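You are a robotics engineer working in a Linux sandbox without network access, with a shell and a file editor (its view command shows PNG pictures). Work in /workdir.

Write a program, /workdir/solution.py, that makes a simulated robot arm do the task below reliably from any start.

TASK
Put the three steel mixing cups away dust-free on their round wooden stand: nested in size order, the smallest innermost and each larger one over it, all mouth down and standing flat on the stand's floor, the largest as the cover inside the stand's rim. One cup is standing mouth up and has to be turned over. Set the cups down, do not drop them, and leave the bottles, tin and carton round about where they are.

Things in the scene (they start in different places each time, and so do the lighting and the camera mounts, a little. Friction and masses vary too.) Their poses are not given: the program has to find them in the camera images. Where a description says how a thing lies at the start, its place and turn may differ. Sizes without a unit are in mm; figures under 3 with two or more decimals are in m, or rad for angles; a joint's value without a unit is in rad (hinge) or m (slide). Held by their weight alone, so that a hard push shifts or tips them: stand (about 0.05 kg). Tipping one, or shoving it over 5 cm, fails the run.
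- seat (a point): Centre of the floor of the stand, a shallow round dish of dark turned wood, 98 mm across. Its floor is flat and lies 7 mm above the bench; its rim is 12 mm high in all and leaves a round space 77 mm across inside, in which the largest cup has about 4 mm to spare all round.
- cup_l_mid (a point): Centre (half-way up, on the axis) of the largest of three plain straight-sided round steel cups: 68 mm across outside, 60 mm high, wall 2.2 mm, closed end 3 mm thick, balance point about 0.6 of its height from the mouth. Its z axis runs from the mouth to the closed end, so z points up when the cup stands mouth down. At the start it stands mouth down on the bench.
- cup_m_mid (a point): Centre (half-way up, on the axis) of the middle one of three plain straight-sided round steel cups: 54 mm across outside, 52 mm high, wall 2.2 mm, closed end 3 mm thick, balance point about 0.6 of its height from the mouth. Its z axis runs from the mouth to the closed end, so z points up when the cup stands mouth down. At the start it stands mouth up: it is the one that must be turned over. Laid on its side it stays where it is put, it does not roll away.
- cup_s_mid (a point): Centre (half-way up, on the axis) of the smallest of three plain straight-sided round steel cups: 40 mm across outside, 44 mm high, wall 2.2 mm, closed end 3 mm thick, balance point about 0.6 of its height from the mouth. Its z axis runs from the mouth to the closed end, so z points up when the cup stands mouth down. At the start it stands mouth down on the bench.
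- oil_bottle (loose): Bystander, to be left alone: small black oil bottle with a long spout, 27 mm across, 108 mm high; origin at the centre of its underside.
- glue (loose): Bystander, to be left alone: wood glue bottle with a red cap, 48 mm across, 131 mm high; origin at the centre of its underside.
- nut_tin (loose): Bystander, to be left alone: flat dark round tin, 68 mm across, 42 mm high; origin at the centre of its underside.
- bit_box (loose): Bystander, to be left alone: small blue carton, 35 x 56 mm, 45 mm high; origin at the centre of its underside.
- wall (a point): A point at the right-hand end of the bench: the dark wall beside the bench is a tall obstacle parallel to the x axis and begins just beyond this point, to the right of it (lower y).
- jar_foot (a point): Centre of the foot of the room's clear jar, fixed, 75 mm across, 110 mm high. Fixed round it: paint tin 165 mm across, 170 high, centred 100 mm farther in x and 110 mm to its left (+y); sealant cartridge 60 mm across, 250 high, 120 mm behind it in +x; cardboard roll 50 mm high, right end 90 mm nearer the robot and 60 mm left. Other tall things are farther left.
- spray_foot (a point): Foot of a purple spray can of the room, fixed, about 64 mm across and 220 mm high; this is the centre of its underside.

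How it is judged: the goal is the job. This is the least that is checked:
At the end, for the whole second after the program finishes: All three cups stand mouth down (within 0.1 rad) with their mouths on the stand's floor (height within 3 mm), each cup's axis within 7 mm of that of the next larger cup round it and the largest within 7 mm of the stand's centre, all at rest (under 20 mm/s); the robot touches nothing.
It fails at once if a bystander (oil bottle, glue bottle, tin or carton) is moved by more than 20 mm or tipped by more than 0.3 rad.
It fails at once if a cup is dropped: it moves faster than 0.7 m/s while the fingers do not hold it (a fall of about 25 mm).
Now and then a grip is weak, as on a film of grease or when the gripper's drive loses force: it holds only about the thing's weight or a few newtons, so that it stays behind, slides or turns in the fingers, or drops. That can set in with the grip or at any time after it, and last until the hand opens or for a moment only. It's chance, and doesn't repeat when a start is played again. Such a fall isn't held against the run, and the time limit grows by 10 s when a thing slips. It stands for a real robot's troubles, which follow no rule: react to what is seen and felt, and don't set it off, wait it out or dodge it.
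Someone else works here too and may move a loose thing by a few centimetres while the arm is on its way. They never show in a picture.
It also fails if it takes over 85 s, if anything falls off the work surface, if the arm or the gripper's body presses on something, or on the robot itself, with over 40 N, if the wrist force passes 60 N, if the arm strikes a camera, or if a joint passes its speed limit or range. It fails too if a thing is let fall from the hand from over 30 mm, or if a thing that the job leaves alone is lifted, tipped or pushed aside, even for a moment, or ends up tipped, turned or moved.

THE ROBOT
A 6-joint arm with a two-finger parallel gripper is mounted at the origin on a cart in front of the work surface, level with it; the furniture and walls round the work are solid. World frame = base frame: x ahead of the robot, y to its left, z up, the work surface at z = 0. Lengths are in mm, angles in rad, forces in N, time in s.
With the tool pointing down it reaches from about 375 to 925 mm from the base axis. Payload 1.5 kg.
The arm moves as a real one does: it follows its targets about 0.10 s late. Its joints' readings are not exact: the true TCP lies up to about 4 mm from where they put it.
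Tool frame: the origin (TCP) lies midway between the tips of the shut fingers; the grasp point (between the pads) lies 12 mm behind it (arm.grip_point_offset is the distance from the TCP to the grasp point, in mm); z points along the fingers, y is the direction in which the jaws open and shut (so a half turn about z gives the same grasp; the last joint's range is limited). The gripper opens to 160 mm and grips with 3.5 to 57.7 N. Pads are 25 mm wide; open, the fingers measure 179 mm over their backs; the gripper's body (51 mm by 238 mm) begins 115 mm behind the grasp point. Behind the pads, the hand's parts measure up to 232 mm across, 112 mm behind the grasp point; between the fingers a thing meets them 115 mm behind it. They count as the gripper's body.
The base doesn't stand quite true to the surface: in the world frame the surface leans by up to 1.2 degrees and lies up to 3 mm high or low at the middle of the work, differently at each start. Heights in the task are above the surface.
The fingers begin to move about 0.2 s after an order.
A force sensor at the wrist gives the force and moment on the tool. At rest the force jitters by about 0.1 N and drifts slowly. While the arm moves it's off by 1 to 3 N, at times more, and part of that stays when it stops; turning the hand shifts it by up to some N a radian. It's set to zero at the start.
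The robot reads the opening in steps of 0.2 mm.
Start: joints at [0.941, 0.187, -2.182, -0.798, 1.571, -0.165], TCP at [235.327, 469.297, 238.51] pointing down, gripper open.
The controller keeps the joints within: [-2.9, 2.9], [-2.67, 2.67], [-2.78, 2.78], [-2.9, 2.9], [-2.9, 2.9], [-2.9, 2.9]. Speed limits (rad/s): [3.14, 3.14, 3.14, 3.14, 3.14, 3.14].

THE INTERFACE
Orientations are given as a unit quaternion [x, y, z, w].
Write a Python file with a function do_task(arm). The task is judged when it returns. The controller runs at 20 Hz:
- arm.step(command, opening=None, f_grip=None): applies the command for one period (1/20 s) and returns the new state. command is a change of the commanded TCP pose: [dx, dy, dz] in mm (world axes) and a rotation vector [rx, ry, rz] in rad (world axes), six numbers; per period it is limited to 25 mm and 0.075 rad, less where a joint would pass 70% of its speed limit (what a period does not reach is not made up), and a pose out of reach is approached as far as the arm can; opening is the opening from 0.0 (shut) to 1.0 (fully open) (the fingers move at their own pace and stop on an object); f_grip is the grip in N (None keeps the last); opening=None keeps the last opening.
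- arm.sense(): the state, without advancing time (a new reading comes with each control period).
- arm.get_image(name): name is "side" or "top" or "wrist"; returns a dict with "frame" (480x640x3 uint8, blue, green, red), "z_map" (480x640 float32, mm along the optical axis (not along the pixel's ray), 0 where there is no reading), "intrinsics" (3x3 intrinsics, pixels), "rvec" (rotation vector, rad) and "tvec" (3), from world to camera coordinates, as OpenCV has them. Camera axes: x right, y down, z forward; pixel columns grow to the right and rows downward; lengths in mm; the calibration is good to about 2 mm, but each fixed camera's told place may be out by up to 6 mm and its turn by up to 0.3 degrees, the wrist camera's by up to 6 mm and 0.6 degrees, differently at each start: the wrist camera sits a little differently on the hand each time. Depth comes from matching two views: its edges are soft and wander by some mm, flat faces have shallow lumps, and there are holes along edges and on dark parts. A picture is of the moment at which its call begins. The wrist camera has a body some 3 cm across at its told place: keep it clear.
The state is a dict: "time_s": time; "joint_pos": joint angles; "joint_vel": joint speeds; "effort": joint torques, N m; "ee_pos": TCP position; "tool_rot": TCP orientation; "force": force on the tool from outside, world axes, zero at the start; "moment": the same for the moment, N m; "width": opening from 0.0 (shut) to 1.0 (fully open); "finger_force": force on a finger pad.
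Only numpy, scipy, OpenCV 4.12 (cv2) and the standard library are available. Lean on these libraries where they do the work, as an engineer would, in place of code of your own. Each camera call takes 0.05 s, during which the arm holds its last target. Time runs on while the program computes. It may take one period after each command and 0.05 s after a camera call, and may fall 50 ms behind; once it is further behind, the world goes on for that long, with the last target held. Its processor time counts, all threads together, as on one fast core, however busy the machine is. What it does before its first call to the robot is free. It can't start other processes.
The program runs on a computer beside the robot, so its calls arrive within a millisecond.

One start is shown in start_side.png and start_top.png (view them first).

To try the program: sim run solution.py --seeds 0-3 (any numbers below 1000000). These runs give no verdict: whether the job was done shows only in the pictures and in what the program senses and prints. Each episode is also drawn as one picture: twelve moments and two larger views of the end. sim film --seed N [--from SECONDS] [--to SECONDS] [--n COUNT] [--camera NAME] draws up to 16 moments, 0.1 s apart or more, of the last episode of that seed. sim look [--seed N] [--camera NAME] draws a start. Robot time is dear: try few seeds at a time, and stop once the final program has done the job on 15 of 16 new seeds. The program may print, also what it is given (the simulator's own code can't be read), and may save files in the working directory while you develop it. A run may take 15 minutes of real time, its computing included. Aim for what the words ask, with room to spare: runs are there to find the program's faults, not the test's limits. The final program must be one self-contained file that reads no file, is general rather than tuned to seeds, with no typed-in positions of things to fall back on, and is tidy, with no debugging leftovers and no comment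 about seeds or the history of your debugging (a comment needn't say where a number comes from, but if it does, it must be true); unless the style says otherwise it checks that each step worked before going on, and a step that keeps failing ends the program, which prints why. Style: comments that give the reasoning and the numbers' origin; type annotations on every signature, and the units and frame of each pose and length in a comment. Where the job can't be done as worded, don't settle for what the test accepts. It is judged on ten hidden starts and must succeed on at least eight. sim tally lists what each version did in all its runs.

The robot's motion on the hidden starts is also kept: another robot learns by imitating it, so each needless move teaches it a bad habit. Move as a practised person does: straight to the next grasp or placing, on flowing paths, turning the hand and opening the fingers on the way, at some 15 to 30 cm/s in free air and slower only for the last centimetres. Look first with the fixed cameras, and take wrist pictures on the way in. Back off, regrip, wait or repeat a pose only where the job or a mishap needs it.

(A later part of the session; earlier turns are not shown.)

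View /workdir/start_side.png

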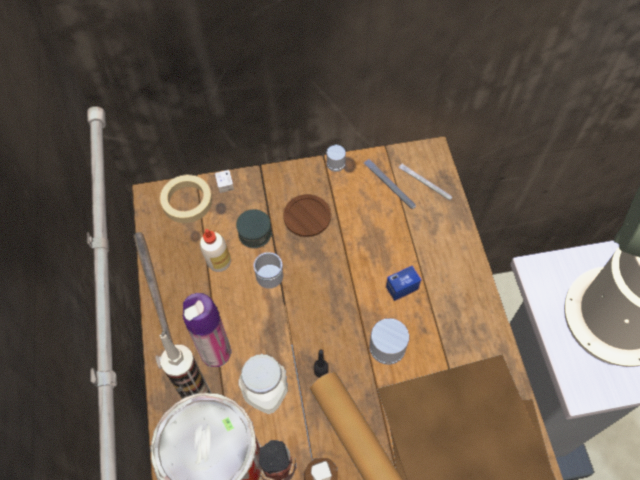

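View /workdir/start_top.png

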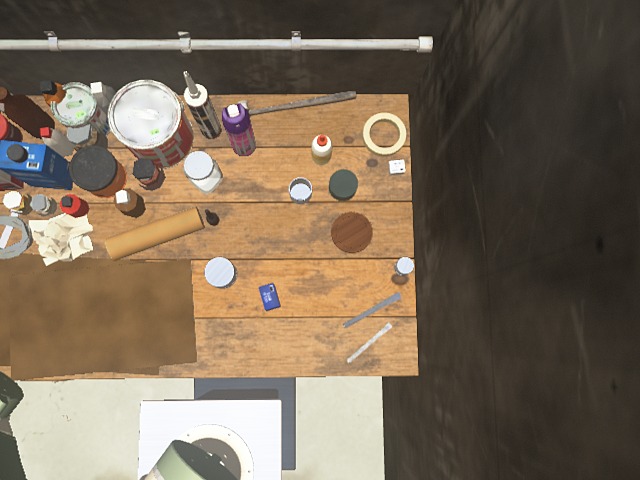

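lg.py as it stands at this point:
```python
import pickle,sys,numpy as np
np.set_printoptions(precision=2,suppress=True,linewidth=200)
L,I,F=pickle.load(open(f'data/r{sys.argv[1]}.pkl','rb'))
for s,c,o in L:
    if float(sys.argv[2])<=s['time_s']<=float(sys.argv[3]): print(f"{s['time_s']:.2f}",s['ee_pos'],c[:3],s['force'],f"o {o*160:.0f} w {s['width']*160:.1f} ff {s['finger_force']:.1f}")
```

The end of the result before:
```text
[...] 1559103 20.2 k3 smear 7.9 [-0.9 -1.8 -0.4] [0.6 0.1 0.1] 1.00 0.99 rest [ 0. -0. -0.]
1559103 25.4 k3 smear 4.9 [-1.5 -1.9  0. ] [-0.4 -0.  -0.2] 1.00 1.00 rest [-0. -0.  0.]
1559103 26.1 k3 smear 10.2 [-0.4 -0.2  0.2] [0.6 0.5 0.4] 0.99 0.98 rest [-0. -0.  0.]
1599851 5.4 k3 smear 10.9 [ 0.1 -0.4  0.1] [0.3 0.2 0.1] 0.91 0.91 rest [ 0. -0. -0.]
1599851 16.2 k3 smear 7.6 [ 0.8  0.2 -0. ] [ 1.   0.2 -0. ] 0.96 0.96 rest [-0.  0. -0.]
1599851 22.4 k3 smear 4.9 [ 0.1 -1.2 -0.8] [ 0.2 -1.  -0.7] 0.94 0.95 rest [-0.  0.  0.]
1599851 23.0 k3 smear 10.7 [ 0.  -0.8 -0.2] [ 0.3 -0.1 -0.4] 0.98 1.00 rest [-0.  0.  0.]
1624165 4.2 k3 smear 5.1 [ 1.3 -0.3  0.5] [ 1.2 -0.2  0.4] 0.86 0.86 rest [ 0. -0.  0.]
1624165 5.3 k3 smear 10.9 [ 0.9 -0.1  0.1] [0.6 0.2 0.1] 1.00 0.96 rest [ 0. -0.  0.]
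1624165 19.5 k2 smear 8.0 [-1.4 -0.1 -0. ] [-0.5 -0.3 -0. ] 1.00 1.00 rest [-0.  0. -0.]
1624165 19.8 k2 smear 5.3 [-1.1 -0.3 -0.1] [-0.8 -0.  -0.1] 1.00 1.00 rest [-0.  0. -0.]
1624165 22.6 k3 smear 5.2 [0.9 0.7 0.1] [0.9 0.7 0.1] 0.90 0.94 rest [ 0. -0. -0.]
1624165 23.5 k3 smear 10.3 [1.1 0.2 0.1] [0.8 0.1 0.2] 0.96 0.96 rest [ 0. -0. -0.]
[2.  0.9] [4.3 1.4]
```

```bash
cd /workdir && cat > sab.py <<'E'
def SABOTAGE(rec,say):
    key=abs(int(rec.a.get_image('top')['tvec'].sum()*1000))
    which,delay={1611705:(3,1.5),1559103:(1,.9),1567777:(4,1.0),1614136:(2,1.0)}.get(key,(3,1.2))
    st={'n':0,'t':None,'d':0};step=rec.a.step
    _d=Job.comes_along
    def d(j,*a):
        r=_d(j,*a)
        if r:
            st['n']+=1
            if st['n']==which: st['t']=j.robot.state['time_s']+delay-.5;st['d']=2*j.load.shape.radius
        return r
    Job.comes_along=d
    def s(c,o=None,f=None):
        t=rec.L[-1][0]['time_s'] if rec.L else 0
        if st['t'] and st['t']<t<st['t']+.3: o=(st['d']+5)/160
        r=step(c,o,f);rec.L.append((r,np.array(c),o));return r
    rec.step=s
E
cat dev.py sab.py > devsab.py; sim run devsab.py --seeds 9-12
```

```text
seed 9: ran (24.37 s, 0.32 s of it while the program computed)
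  peaks (forces smoothed over 0.04 s; joint_speed as a share of its limit): {'wrist_N': 31.96, 'joint_speed': 0.6}; upsets: ['cup_l was moved 22 mm at 3.1 s']
  printed:
    10.8 s, middle cup: it has shifted in the fingers, or its place has changed
    10.9 s, middle cup: it slipped out of the fingers
    16.9 s, middle cup: the hand met something
    18.4 s, middle cup: the hand met something
    19.9 s, middle cup: the hand met something
    21.3 s, middle cup: the hand met something
    22.8 s, middle cup: the hand met something
    Stopped: the middle cup cannot be set down.
    key 1614136
seed 10: ran (30.92 s, 0.23 s of it while the program computed)
  peaks (forces smoothed over 0.04 s; joint_speed as a share of its limit): {'wrist_N': 20.5, 'joint_speed': 0.58}
  printed:
    Done: the largest cup stands 3.0 mm off the stand's centre.
    key 1611705
seed 11: ran (16.31 s, 0.81 s of it while the program computed)
  peaks (forces smoothed over 0.04 s; joint_speed as a share of its limit): {'wrist_N': 57.84, 'joint_speed': 0.42}
  printed:
    6.7 s, small cup: the hand met something
    7.0 s, small cup: it slipped out of the fingers
    9.9 s, small cup: it is not where it was
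    11.5 s, small cup: it is not where it was
    14.2 s, small cup: it is not where it was
    Stopped: there is no room to take the small cup.
    key 1559103
seed 12: ran (38.68 s, 0.93 s of it while the program computed)
  peaks (forces smoothed over 0.04 s; joint_speed as a share of its limit): {'wrist_N': 11.9, 'joint_speed': 0.6}
  printed:
    22.4 s, large cup: it slipped out of the fingers
    Done: the largest cup stands 0.3 mm off the stand's centre.
    key 1567777
seed 9 drawn, picture: /workdir/pics/film_41_9.png
seed 10 drawn, picture: /workdir/pics/film_41_10.png
seed 11 drawn, picture: /workdir/pics/film_41_11.png
seed 12 drawn, picture: /workdir/pics/film_41_12.png
4 run
```

```bash
cd /workdir && awk '$1>9.5' data/r1614136.txt; echo; awk '$1>5' data/r1559103.txt
```

View /workdir/pics/film_41_9.png

View /workdir/pics/film_41_11.png

```text
9.77 refine middle cup [ 480.61 -229.01   42.51] [ 0.02  0.05 -1.  ] 1.00 [32ms]
9.77 look lvl 5.0 tcp [ 475.9  -234.12   33.6 ] load [ -0.83  -0.27 -11.26] [ 0.71 -0.02  0.71] -135.0 [70ms]
10.77 refine middle cup [ 470.36 -232.09   64.62] [ 0.59  0.57 -0.57] 0.02 [28ms]
10.77 refine middle cup [ 465.32 -241.19   32.37] [-0.68 -0.68  0.27] 0.90 [20ms]
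10.77 look lvl 6.5 tcp [ 475.87 -228.39   55.47] load [-23.91   1.45  15.34] [-0.79 -0.   -0.61] 52.4 [181ms]
10.77 steer False [-14.45 -12.41 -18.73   0.    -3.27] [0ms]
10.77 note *** middle cup it has shifted in the fingers, or its place has changed [0ms]
10.77 plan_route 59 5 15 to [529.25 -72.6   27.48  -1.05  -0.91] [20ms]
10.92 note *** middle cup it slipped out of the fingers [0ms]
11.92 look lvl 6.4 tcp [ 476.83 -223.09   48.31]  [23ms]
11.92 refine stand [513.58 -49.78   4.89] [ 0. -0. -1.] 0.91 [16ms]
11.92 refine middle cup [ 444.12 -243.7    27.57] [-0.73 -0.68  0.06] 1.00 [12ms]
11.92 best_grasp [ 446.52 -241.46   19.09    0.75    0.79] None -1.05 5.5 [56ms]
11.92 plan_route 25 5 12 to [ 446.52 -241.46   19.09    0.75    0.79] [39ms]
12.77 look lvl 6.3 tcp [ 455.2  -238.14   95.72]  [34ms]
12.77 refine middle cup [ 444.65 -243.69   27.32] [-0.73 -0.69  0.04] 1.00 [20ms]
12.77 steer True [ 0.52  0.02 -0.26  0.01  0.  ] [28ms]
13.97 pick gap 53.6 ff 21.9 load [ 3.94 -0.   -7.98] 45.0 trk [ 0.32 -0.98  0.06] [294ms]
13.97 plan_route 57 3 15 to [510.2  -42.68  33.04  -1.05  -0.79] [23ms]
14.42 refine middle cup [ 449.07 -242.48   45.45] [-0.73 -0.68  0.03] 0.88 [20ms]
14.42 look lvl 5.5 tcp [ 450.97 -241.38   37.4 ] load [ 4.   -0.42 -7.3 ] [-0.7   0.03 -0.71] 44.6 [61ms]
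14.42 refine stand [514.06 -49.51   5.9 ] [ 0. -0. -1.] 0.90 [16ms]
16.12 refine middle cup [535.93 -79.26 102.35] [-0.22  0.14  0.97] 0.83 [40ms]
16.12 look lvl 5.3 tcp [530.6  -74.65  98.24] load [ 4.1  -0.19 -7.06] [-0.7   0.04 -0.71] 44.6 [99ms]
16.12 refine stand [514.41 -49.57   5.94] [ 0. -0. -1.] 1.00 [31ms]
16.12 steer True [ 0.94 -0.36  1.75  0.    0.01] [36ms]
16.87 note *** middle cup the hand met something [0ms]
16.97 ENTRY [2.13 0.48] vs seat [2.97 0.28]
17.07 refine middle cup [515.24 -49.06  79.8 ] [-0.01 -0.03  1.  ] 0.44 [32ms]
17.07 refine middle cup [515.7  -48.89  77.31] [-0.01  0.01 -1.  ] 0.58 [20ms]
17.07 look lvl 4.8 tcp [511.72 -42.89  76.1 ] load [ 4.1  -0.19 -7.06] [-0.7   0.04 -0.71] 44.6 [163ms]
17.07 plan_route 26 3 15 to [513.02 -42.21  34.79  -1.31  -0.78] [24ms]
17.62 refine middle cup [518.48 -49.78 104.83] [0.01 0.   1.  ] 0.91 [48ms]
17.62 look lvl 4.9 tcp [514.59 -43.61 100.32] load [ 2.03 -0.6  -8.31] [-0.7  -0.01 -0.71] 44.5 [96ms]
17.62 refine stand [515.11 -50.09   5.92] [ 0. -0. -1.] 1.00 [28ms]
17.62 steer True [ 0.46 -1.21 -2.38  0.    0.  ] [32ms]
18.42 note *** middle cup the hand met something [0ms]
18.47 ENTRY [ 1.91 -1.75] vs seat [ 2.74 -1.95]
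18.62 refine middle cup [514.29 -47.25  78.5 ] [0.01 0.03 1.  ] 0.53 [32ms]
18.62 refine middle cup [514.   -47.28  78.62] [-0.01  0.01  1.  ] 0.53 [24ms]
18.62 look lvl 5.0 tcp [512.67 -42.24  70.63] load [ 2.03 -0.6  -8.31] [-0.7  -0.01 -0.71] 44.5 [218ms]
18.62 plan_route 26 3 15 to [515.35 -43.02  32.41  -1.57  -0.78] [27ms]
19.17 refine middle cup [518.1  -48.69 108.33] [-0.02  0.01  1.  ] 1.00 [31ms]
19.17 look lvl 5.0 tcp [517.06 -44.    97.53] load [ -4.1   -0.04 -11.09] [-0.71  0.01 -0.7 ] 45.3 [79ms]
19.17 refine stand [515.22 -50.43   6.01] [ 0. -0. -1.] 1.00 [20ms]
19.17 steer True [ 0.67 -2.61 -6.11  0.   -0.01] [29ms]
19.92 note *** middle cup the hand met something [0ms]
20.02 ENTRY [ 2.27 -0.34] vs seat [ 3.1  -0.54]
20.12 refine middle cup [516.16 -50.03  80.14] [-0.02  0.    1.  ] 0.44 [36ms]
20.12 refine middle cup [516.16 -50.03  80.14] [-0.02  0.    1.  ] 0.44 [24ms]
20.12 look lvl 5.1 tcp [516.25 -45.72  67.94] load [ -4.1   -0.04 -11.09] [-0.71  0.01 -0.7 ] 45.3 [219ms]
20.12 plan_route 23 2 15 to [516.02 -45.63  26.3   -1.57  -0.79] [28ms]
20.52 refine middle cup [515.07 -50.02  80.93] [-0.01  0.01  1.  ] 0.38 [33ms]
20.52 refine middle cup [515.29 -50.28  88.37] [-0.02 -0.03 -1.  ] 0.44 [20ms]
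20.52 look lvl 5.1 tcp [514.92 -45.52  77.94] load [ -4.1   -0.04 -11.09] [-0.71  0.01 -0.7 ] 45.3 [209ms]
20.52 refine stand [515.24 -50.53   5.94] [ 0. -0. -1.] 1.00 [20ms]
20.52 steer True [ 0.01 -0.1  -0.06  0.    0.  ] [32ms]
21.32 ENTRY [1.29 0.92] vs seat [2.13 0.72]
21.32 note *** middle cup the hand met something [0ms]
21.52 refine middle cup [516.73 -49.12  79.82] [0.05 0.01 1.  ] 0.38 [32ms]
21.52 refine middle cup [516.56 -48.97  79.84] [0.02 0.   1.  ] 0.44 [24ms]
21.52 look lvl 5.1 tcp [516.48 -46.45  63.76] load [ -4.1   -0.04 -11.09] [-0.71  0.01 -0.7 ] 45.3 [197ms]
21.52 plan_route 24 3 15 to [516.03 -45.73  26.23  -1.57  -0.79] [24ms]
21.97 refine middle cup [514.86 -47.86  79.58] [0.15 0.02 0.99] 0.25 [35ms]
21.97 refine middle cup [515.54 -47.44  94.15] [-0.01 -0.02 -1.  ] 0.52 [23ms]
21.97 look lvl 5.1 tcp [515.32 -45.08  78.34] load [ -4.1   -0.04 -11.09] [-0.71  0.01 -0.7 ] 45.3 [222ms]
21.97 refine stand [515.24 -50.6    6.07] [ 0. -0. -1.] 1.00 [21ms]
21.97 steer True [ 0.   -0.07  0.13  0.    0.  ] [31ms]
22.77 ENTRY [ 0.04 -0.24] vs seat [ 0.88 -0.44]
22.82 note *** middle cup the hand met something [0ms]
23.02 refine middle cup [516.2  -47.36  79.1 ] [ 0.09 -0.02  1.  ] 0.29 [38ms]
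23.02 refine middle cup [515.87 -47.48  70.42] [ 0.15 -0.07  0.99] 0.36 [27ms]
23.02 look lvl 5.1 tcp [516.11 -46.3   59.64] load [ -4.1   -0.04 -11.09] [-0.71  0.01 -0.7 ] 45.3 [257ms]

5.23 pick gap 39.6 ff 22.0 load [ 0.36 -0.   -7.55] 0.0 trk [ 0.72 -0.37  0.05] [528ms]
5.23 plan_route 25 3 4 to [ 390.53 -288.6    25.45    1.57   -0.  ] [24ms]
5.68 refine small cup [ 510.56 -418.33   40.  ] [-0.    0.02  1.  ] 1.00 [28ms]
5.68 look lvl 7.7 tcp [ 510.94 -418.14   33.16] load [-0.21 -0.37 -6.84] [ 0.02 -0.   -1.  ] -1.2 [63ms]
5.68 refine stand [ 390.29 -286.11    5.01] [ 0.  0. -1.] 1.00 [16ms]
6.33 refine small cup [ 430.03 -332.52   68.2 ] [-0.01  0.02  1.  ] 1.00 [24ms]
6.33 look lvl 7.0 tcp [ 430.42 -332.23   61.47] load [-0.31 -0.38 -6.74] [ 0.02 -0.   -1.  ] -1.0 [57ms]
6.33 refine stand [ 392.06 -286.46    6.04] [ 0. -0. -1.] 1.00 [16ms]
6.33 steer True [1.91 2.56 0.86 0.   0.02] [28ms]
6.68 note *** small cup the hand met something [0ms]
6.88 refine small cup [ 404.71 -299.65   63.89] [-0.16 -0.32  0.93] 0.10 [28ms]
6.88 refine small cup [ 399.47 -287.02   75.29] [-0.32 -0.19 -0.93] 0.60 [16ms]
6.88 look lvl 7.1 tcp [ 402.78 -300.31   59.86] load [-0.31 -0.38 -6.74] [ 0.02 -0.   -1.  ] -1.0 [156ms]
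6.88 plan_route 10 0 4 to [ 392.44 -286.04   26.31    1.57    0.02] [28ms]
6.98 note *** small cup it slipped out of the fingers [0ms]
7.93 look lvl 7.1 tcp [ 398.3  -295.83   58.71]  [40ms]
7.93 refine stand [ 391.94 -285.89    6.06] [ 0. -0. -1.] 0.99 [24ms]
7.93 refine small cup [ 407.01 -299.05   66.1 ] [ 0.08 -0.06  0.99] 0.00 [20ms]
7.93 refine small cup [ 344.34 -299.02   67.63] [-0.12 -0.08  0.99] 0.00 [20ms]
7.93 refine small cup [ 385.25 -273.97   22.5 ] [-0.18  0.23  0.96] 0.74 [20ms]
7.93 best_grasp [ 384.44 -272.97   14.71   -0.89    0.  ] None -0.79 6.4 [72ms]
7.93 plan_route 49 1 10 to [ 384.44 -272.97   14.71   -0.89    0.  ] [48ms]
9.93 look lvl 8.1 tcp [ 386.6  -276.61   83.12]  [30ms]
9.93 refine small cup [ 384.84 -273.89   22.83] [-0.2   0.01  0.98] 0.72 [16ms]
9.93 refine small cup [ 384.84 -273.89   22.83] [-0.2   0.01  0.98] 0.72 [16ms]
9.93 note *** small cup it is not where it was [0ms]
10.43 look lvl 7.9 tcp [ 383.82 -272.72   67.07]  [20ms]
10.43 refine stand [ 392.83 -287.14    5.15] [ 0. -0. -1.] 0.99 [12ms]
10.43 refine small cup [ 385.08 -274.01   23.85] [-0.24 -0.06  0.97] 0.73 [12ms]
10.43 best_grasp [ 384.03 -274.27   16.12    0.24    0.  ] None 0.00 3.6 [75ms]
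10.43 plan_route 30 1 10 to [ 384.03 -274.27   16.12    0.24    0.  ] [40ms]
11.48 look lvl 8.1 tcp [ 384.4  -273.59   87.38]  [35ms]
11.48 refine small cup [ 385.19 -272.77   23.03] [-0.19  0.02  0.98] 0.69 [16ms]
11.48 refine small cup [ 385.23 -272.8    23.16] [-0.19  0.02  0.98] 0.69 [16ms]
11.48 note *** small cup it is not where it was [0ms]
11.98 look lvl 8.0 tcp [ 383.67 -273.59   67.87]  [31ms]
11.98 refine stand [ 392.77 -286.2     5.45] [ 0.  0. -1.] 1.00 [16ms]
11.98 refine small cup [ 384.7  -272.64   23.14] [-0.19  0.11  0.98] 0.69 [12ms]
11.98 refine small cup [ 384.62 -272.61   22.9 ] [-0.19  0.11  0.98] 0.69 [16ms]
11.98 refine small cup [ 384.55 -272.59   22.7 ] [-0.18  0.11  0.98] 0.70 [12ms]
11.98 refine small cup [ 394.84 -269.05   62.28] [-0.45 -0.05 -0.89] 0.61 [16ms]
11.98 refine small cup [ 395.06 -269.04   62.92] [-0.45 -0.05 -0.89] 0.60 [16ms]
13.35 look lvl 8.3 tcp [ 383.53 -273.95  220.66]  [42ms]
13.35 refine stand [ 393.53 -285.81    5.62] [ 0. -0. -1.] 0.97 [20ms]
13.35 refine small cup [ 386.08 -272.69   22.67] [-0.19  0.09  0.98] 0.83 [16ms]
13.35 best_grasp [ 385.26 -272.29   14.98   -0.45    0.  ] None -0.52 4.6 [76ms]
13.35 plan_route 25 0 10 to [ 385.26 -272.29   14.98   -0.45    0.  ] [48ms]
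14.15 look lvl 8.1 tcp [ 384.74 -272.74  123.21]  [49ms]
14.15 refine small cup [ 385.02 -273.67   23.47] [-0.2   0.09  0.97] 0.67 [23ms]
14.15 refine small cup [ 384.88 -273.63   22.92] [-0.21  0.09  0.97] 0.69 [20ms]
14.15 note *** small cup it is not where it was [0ms]
14.65 look lvl 8.0 tcp [ 384.37 -271.55   63.73]  [37ms]
14.65 refine stand [ 392.96 -286.86    5.19] [ 0. -0. -1.] 1.00 [16ms]
14.65 refine small cup [ 384.55 -274.03   22.3 ] [-0.21  0.06  0.98] 0.71 [15ms]
14.65 refine small cup [ 384.6  -274.06   22.46] [-0.2   0.05  0.98] 0.71 [16ms]
14.65 refine small cup [ 384.62 -274.06   22.42] [-0.2   0.05  0.98] 0.71 [16ms]
14.65 refine small cup [ 386.05 -274.12   25.47] [-0.95  0.31 -0.02] 0.98 [20ms]
14.65 refine small cup [ 386.04 -274.11   25.4 ] [-0.95  0.31 -0.02] 0.98 [20ms]
```

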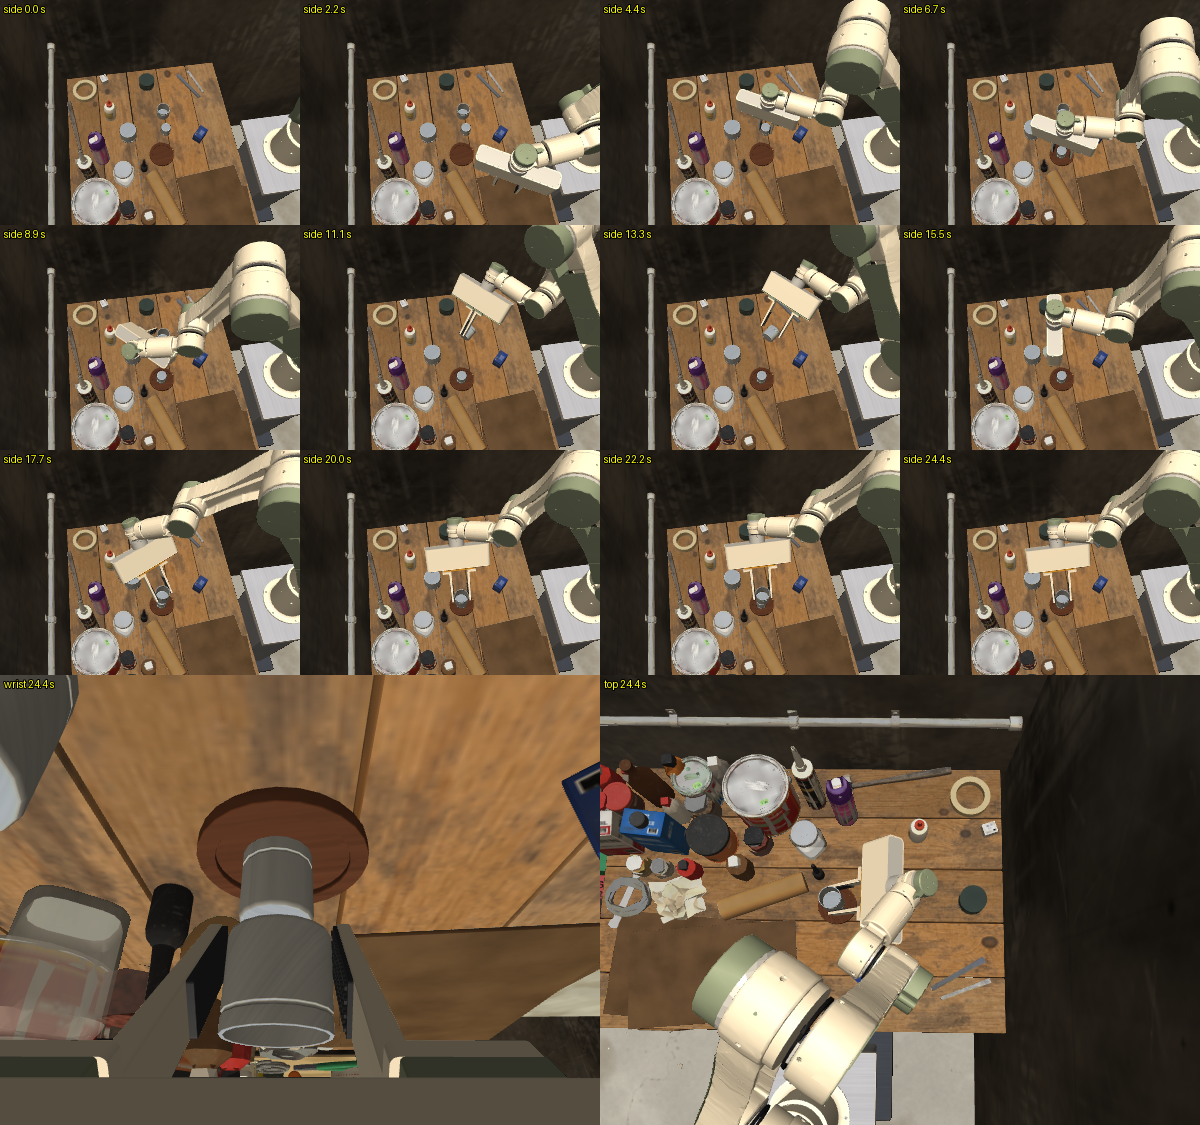

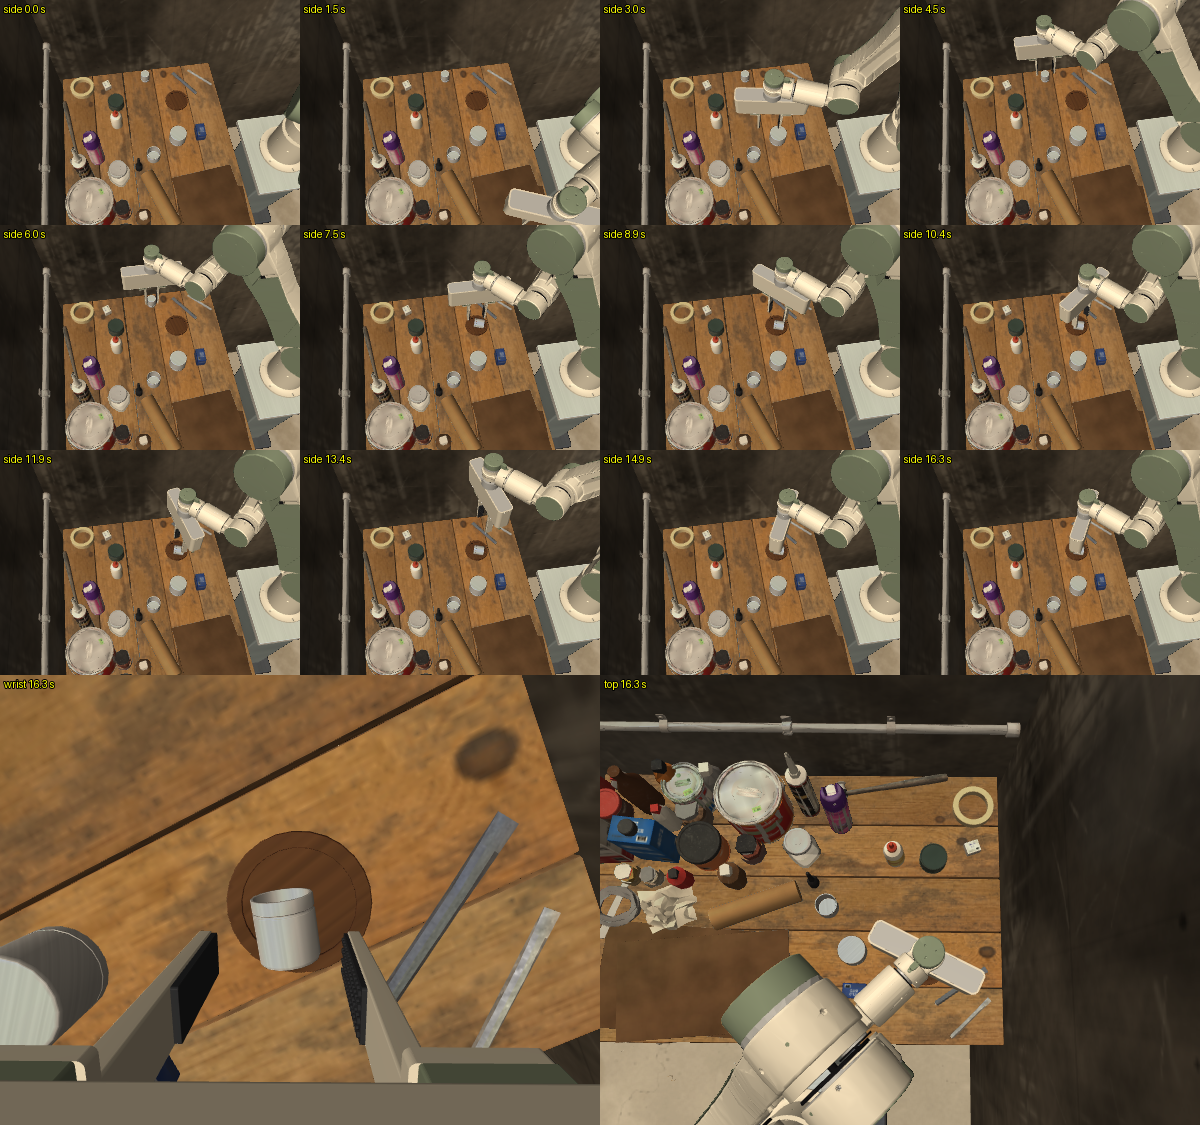

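```bash
cd /workdir && python3 lg.py 1559103 6.2 7.4; awk '$1>20' data/r1567777.txt
```

```text
6.23 [ 447.99 -351.52   59.81] [-8.97  9.75  0.59] [ 0.07 -1.03 -1.4 ] o 45 w 39.4 ff 15.4
6.28 [ 439.02 -341.71   60.95] [-8.62  9.46  0.04] [ 0.26 -0.25 -1.27] o 45 w 39.4 ff 15.4
6.33 [ 430.3  -332.11   61.57] [-4.09  4.47 -0.32] [ 0.23 -1.63 -1.09] o 45 w 39.4 ff 15.4
6.43 [ 418.05 -318.33   60.01] [-4.11  4.43 -0.32] [-2.14  2.21 -2.28] o 45 w 44.1 ff 0.0
6.48 [ 416.94 -317.53   60.7 ] [-6.1   6.51 -1.44] [-0.49  0.49 -0.  ] o 0 w 44.8 ff 0.7
6.53 [ 415.28 -315.96   62.11] [-5.84  6.67 -2.3 ] [ 1.09 -2.23  0.76] o 0 w 44.8 ff 0.0
6.58 [ 410.75 -310.7    61.47] [-5.67  6.81 -3.14] [0.5  0.25 2.46] o 0 w 45.0 ff 0.5
6.63 [ 404.24 -304.16   58.93] [-4.16  5.29 -3.83] [-1.89  1.11  4.22] o 0 w 45.0 ff 2.1
6.68 [ 397.62 -298.17   55.49] [-2.1   3.51 -4.3 ] [-6.02  2.55 12.3 ] o 0 w 40.7 ff 6.8
6.73 [ 390.5  -295.93   52.34] [ 5.52 -6.93  8.13] [-17.69   7.73  38.06] o 0 w 32.6 ff 20.1
6.78 [ 383.02 -296.58   49.91] [1.52 0.85 0.  ] [-34.77   8.79  45.96] o 0 w 23.2 ff 28.0
6.83 [ 387.13 -299.94   54.44] [ 3.74  0.08 -0.  ] [-28.03   3.    48.31] o 0 w 13.5 ff 27.2
6.88 [ 402.65 -300.2    59.89] [1.68 0.15 0.  ] [ 5.72 -3.43 19.9 ] o 0 w 5.0 ff 7.4
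6.98 [ 409.59 -299.6    60.61] [-3.35  0.31  0.12] [ 3.87 -2.22 17.38] o 0 w 0.7 ff 8.7
7.03 [ 409.18 -299.05   60.7 ] [-2.79  0.04  0.42] [ 2.28 -0.72 18.65] o 66 w 0.5 ff 9.2
7.08 [ 407.26 -298.61   60.75] [-1.83 -0.07  0.8 ] [ 1.96 -0.44 21.24] o 66 w 0.5 ff 10.5
7.13 [ 404.09 -298.09   60.73] [-1.31 -0.08  1.1 ] [-0.4   0.24 21.21] o 66 w 0.5 ff 10.6
7.18 [ 401.21 -297.28   60.64] [-0.4  -0.17  1.22] [-2.13 -0.04 18.34] o 66 w 0.5 ff 9.1
7.23 [ 398.72 -296.08   60.39] [ 0.21 -0.35  1.1 ] [-0.69 -0.1   8.4 ] o 66 w 5.0 ff 3.5
7.28 [ 396.47 -294.31   59.47] [ 0.62 -0.59  0.8 ] [-1.1   0.65  3.22] o 66 w 13.1 ff 1.6
7.33 [ 395.77 -293.35   59.31] [ 1.01 -0.95  0.42] [-0.38  0.06 -0.68] o 66 w 22.5 ff 0.0
7.38 [ 395.91 -293.42   59.68] [ 0.87 -0.95  0.12] [-0.29  0.33 -0.21] o 66 w 32.4 ff 0.0
20.83 pick gap 67.3 ff 22.0 load [ 0.31  0.   -5.5 ] 0.1 trk [ 0.49 -0.22  0.5 ] [445ms]
20.83 plan_route 42 3 17 to [ 448.06 -217.39   35.87   -2.88   -0.  ] [28ms]
21.28 refine large cup [535.05 -50.75  46.96] [ 0.01 -0.    1.  ] 1.00 [31ms]
21.28 look lvl -0.8 tcp [535.05 -49.94  40.92] load [ 0.41 -0.69 -6.05] [-0. -0. -1.] 0.1 [77ms]
21.28 refine stand [ 447.58 -218.71    6.4 ] [ 0.  0. -1.] 0.83 [20ms]
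22.13 refine large cup [ 499.85 -184.38  106.01] [0.11 0.06 0.99] 0.00 [28ms]
22.13 refine large cup [ 499.26 -185.57   71.48] [-0. -0.  1.] 0.86 [20ms]
22.13 look lvl -0.0 tcp [ 500.1  -184.64  106.89] load [ 1.11 -0.57 35.41] [ 0. -0. -1.] -0.2 [215ms]
22.13 refine stand [ 446.89 -217.27    6.09] [-0. -0. -1.] 1.00 [24ms]
22.13 steer True [ 0.58  0.39 40.63  0.    0.  ] [36ms]
22.43 note *** large cup it slipped out of the fingers [0ms]
23.43 look lvl 0.1 tcp [ 448.94 -217.12  133.83]  [59ms]
23.43 refine stand [ 446.74 -217.09    6.07] [ 0. -0. -1.] 0.90 [26ms]
23.43 refine large cup [ 467.22 -209.32   72.89] [0.23 0.12 0.97] 0.02 [25ms]
23.43 refine large cup [ 442.89 -212.63   64.75] [-0.13  0.08  0.99] 0.00 [25ms]
23.43 refine large cup [ 439.35 -208.07   31.92] [ 0.06 -0.14  0.99] 0.25 [20ms]
23.43 refine large cup [ 446.7  -215.3    86.51] [-0.04  0.   -1.  ] 0.12 [20ms]
23.43 refine large cup [ 445.51 -213.04   86.12] [-0.05 -0.03 -1.  ] 0.11 [23ms]
24.58 look lvl -0.0 tcp [ 448.44 -216.58  221.24]  [40ms]
24.58 refine stand [ 447.13 -216.83    6.09] [ 0. -0. -1.] 0.97 [20ms]
24.58 refine large cup [ 447.07 -211.04   67.72] [-0.    0.12  0.99] 0.01 [20ms]
24.58 refine large cup [ 431.34 -213.78   65.04] [0.06 0.08 1.  ] 0.00 [20ms]
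24.58 refine large cup [ 437.57 -206.67   29.54] [ 0.04 -0.04  1.  ] 0.16 [20ms]
24.58 refine large cup [ 445.59 -228.31   86.08] [-0.    0.02 -1.  ] 0.18 [20ms]
24.58 refine large cup [ 445.49 -229.79   86.02] [-0.05  0.04 -1.  ] 0.17 [19ms]
24.58 best_grasp [ 591.69 -103.61   16.51   -1.83   -0.79] [ 570.   -227.26] -1.83 12.2 [316ms]
24.58 plan_route 37 0 14 to [ 591.69 -103.61   16.51   -1.83   -0.79] [51ms]
26.18 look lvl -0.3 tcp [ 566.1  -125.21  125.65]  [36ms]
26.18 refine large cup [ 594.15 -117.57   29.6 ] [ 0.01 -0.   -1.  ] 1.00 [19ms]
26.18 steer True [ 4.66 -5.76  0.    0.    0.  ] [32ms]
27.63 pick gap 68.0 ff 22.0 load [ -3.45   0.   -14.97] -135.0 trk [ 0.44 -0.47  0.05] [639ms]
27.63 plan_route 35 3 3 to [ 566.63 -239.84   29.86   -1.83    0.79] [24ms]
28.08 refine large cup [ 594.46 -118.63   49.01] [ 0.01 -0.01 -1.  ] 1.00 [30ms]
28.08 look lvl -0.2 tcp [ 596.13 -110.22   36.45] load [ -2.75  -0.56 -14.95] [ 0.71 -0.01  0.71] -135.0 [89ms]
29.28 refine large cup [ 575.45 -201.6    95.29] [-0.24 -0.91 -0.35] 1.00 [36ms]
29.28 look lvl -0.1 tcp [ 572.65 -209.83   82.84] load [ -2.86  -0.55 -14.9 ] [ 0.72 -0.01  0.7 ] -134.2 [104ms]
29.28 steer True [-0.38  0.71 -0.55  0.   -0.01] [34ms]
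30.33 touch_down True cup [ 570.45 -227.59   33.86] h -0.2 push [-1.    2.61  5.86] [50ms]
30.68 look lvl -0.4 tcp [ 565.7  -238.72   23.62]  [43ms]
30.68 refine large cup [ 569.37 -227.03   34.08] [-0.25 -0.97  0.  ] 1.00 [20ms]
30.68 place off [1.2, 1.9, 122.7] [571ms]
30.68 best_grasp [ 569.99 -224.63   25.59   -1.82   -0.79] None -2.88 5.5 [86ms]
32.58 pick gap 67.5 ff 22.0 load [-3.82 -0.   -9.36] -45.2 trk [-0.07  1.47 -0.85] [196ms]
32.58 plan_route 51 3 17 to [ 438.82 -219.84   37.19   -2.88    0.79] [27ms]
33.03 refine large cup [ 571.44 -232.07   52.02] [-0.26 -0.96  0.05] 1.00 [28ms]
33.03 look lvl 0.2 tcp [ 572.08 -227.93   42.21] load [ -3.61  -0.54 -10.02] [ 0.7  -0.01 -0.72] -44.2 [81ms]
33.03 refine stand [ 446.33 -217.1     5.53] [-0. -0. -1.] 0.94 [20ms]
34.33 refine large cup [ 502.2  -217.86  115.68] [-0.25 -0.15  0.96] 1.00 [32ms]
34.33 look lvl -0.4 tcp [ 495.76 -219.59  109.71] load [-2.98 -1.23 -8.35] [ 0.71 -0.02 -0.71] -45.1 [93ms]
34.33 refine stand [ 447.04 -216.49    5.71] [-0. -0. -1.] 0.55 [29ms]
34.33 refine stand [ 447.03 -216.49    5.71] [-0. -0. -1.] 0.55 [24ms]
34.33 steer True [ 0.16  1.26 -0.45  0.   -0.  ] [36ms]
35.13 ENTRY [-0.34 -0.18] vs seat [ 0.36 -0.77]
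35.88 touch_down True cup [ 447.25 -217.75   37.31] h 0.2 push [-0.6   1.92  4.54] [41ms]
36.23 look lvl -0.4 tcp [ 439.46 -218.97   33.6 ]  [49ms]
36.23 refine stand [ 434.9  -224.69    5.19] [ 0. -0. -1.] 0.05 [20ms]
36.23 refine stand [ 434.9  -224.69    5.19] [ 0. -0. -1.] 0.05 [23ms]
36.23 refine large cup [ 446.35 -217.43   37.28] [-0.   -0.01  1.  ] 0.99 [20ms]
36.23 place off [1.2, 1.9, 0.3] [765ms]
37.33 look lvl -0.8 tcp [ 438.56 -218.36  133.9 ]  [40ms]
37.33 refine stand [ 446.1  -216.89    5.61] [-0.  0. -1.] 0.00 [27ms]
37.33 refine stand [ 446.1  -216.89    5.61] [-0.  0. -1.] 0.00 [20ms]
37.33 refine large cup [ 446.52 -216.85   37.  ] [0.02 0.01 1.  ] 1.00 [22ms]
```

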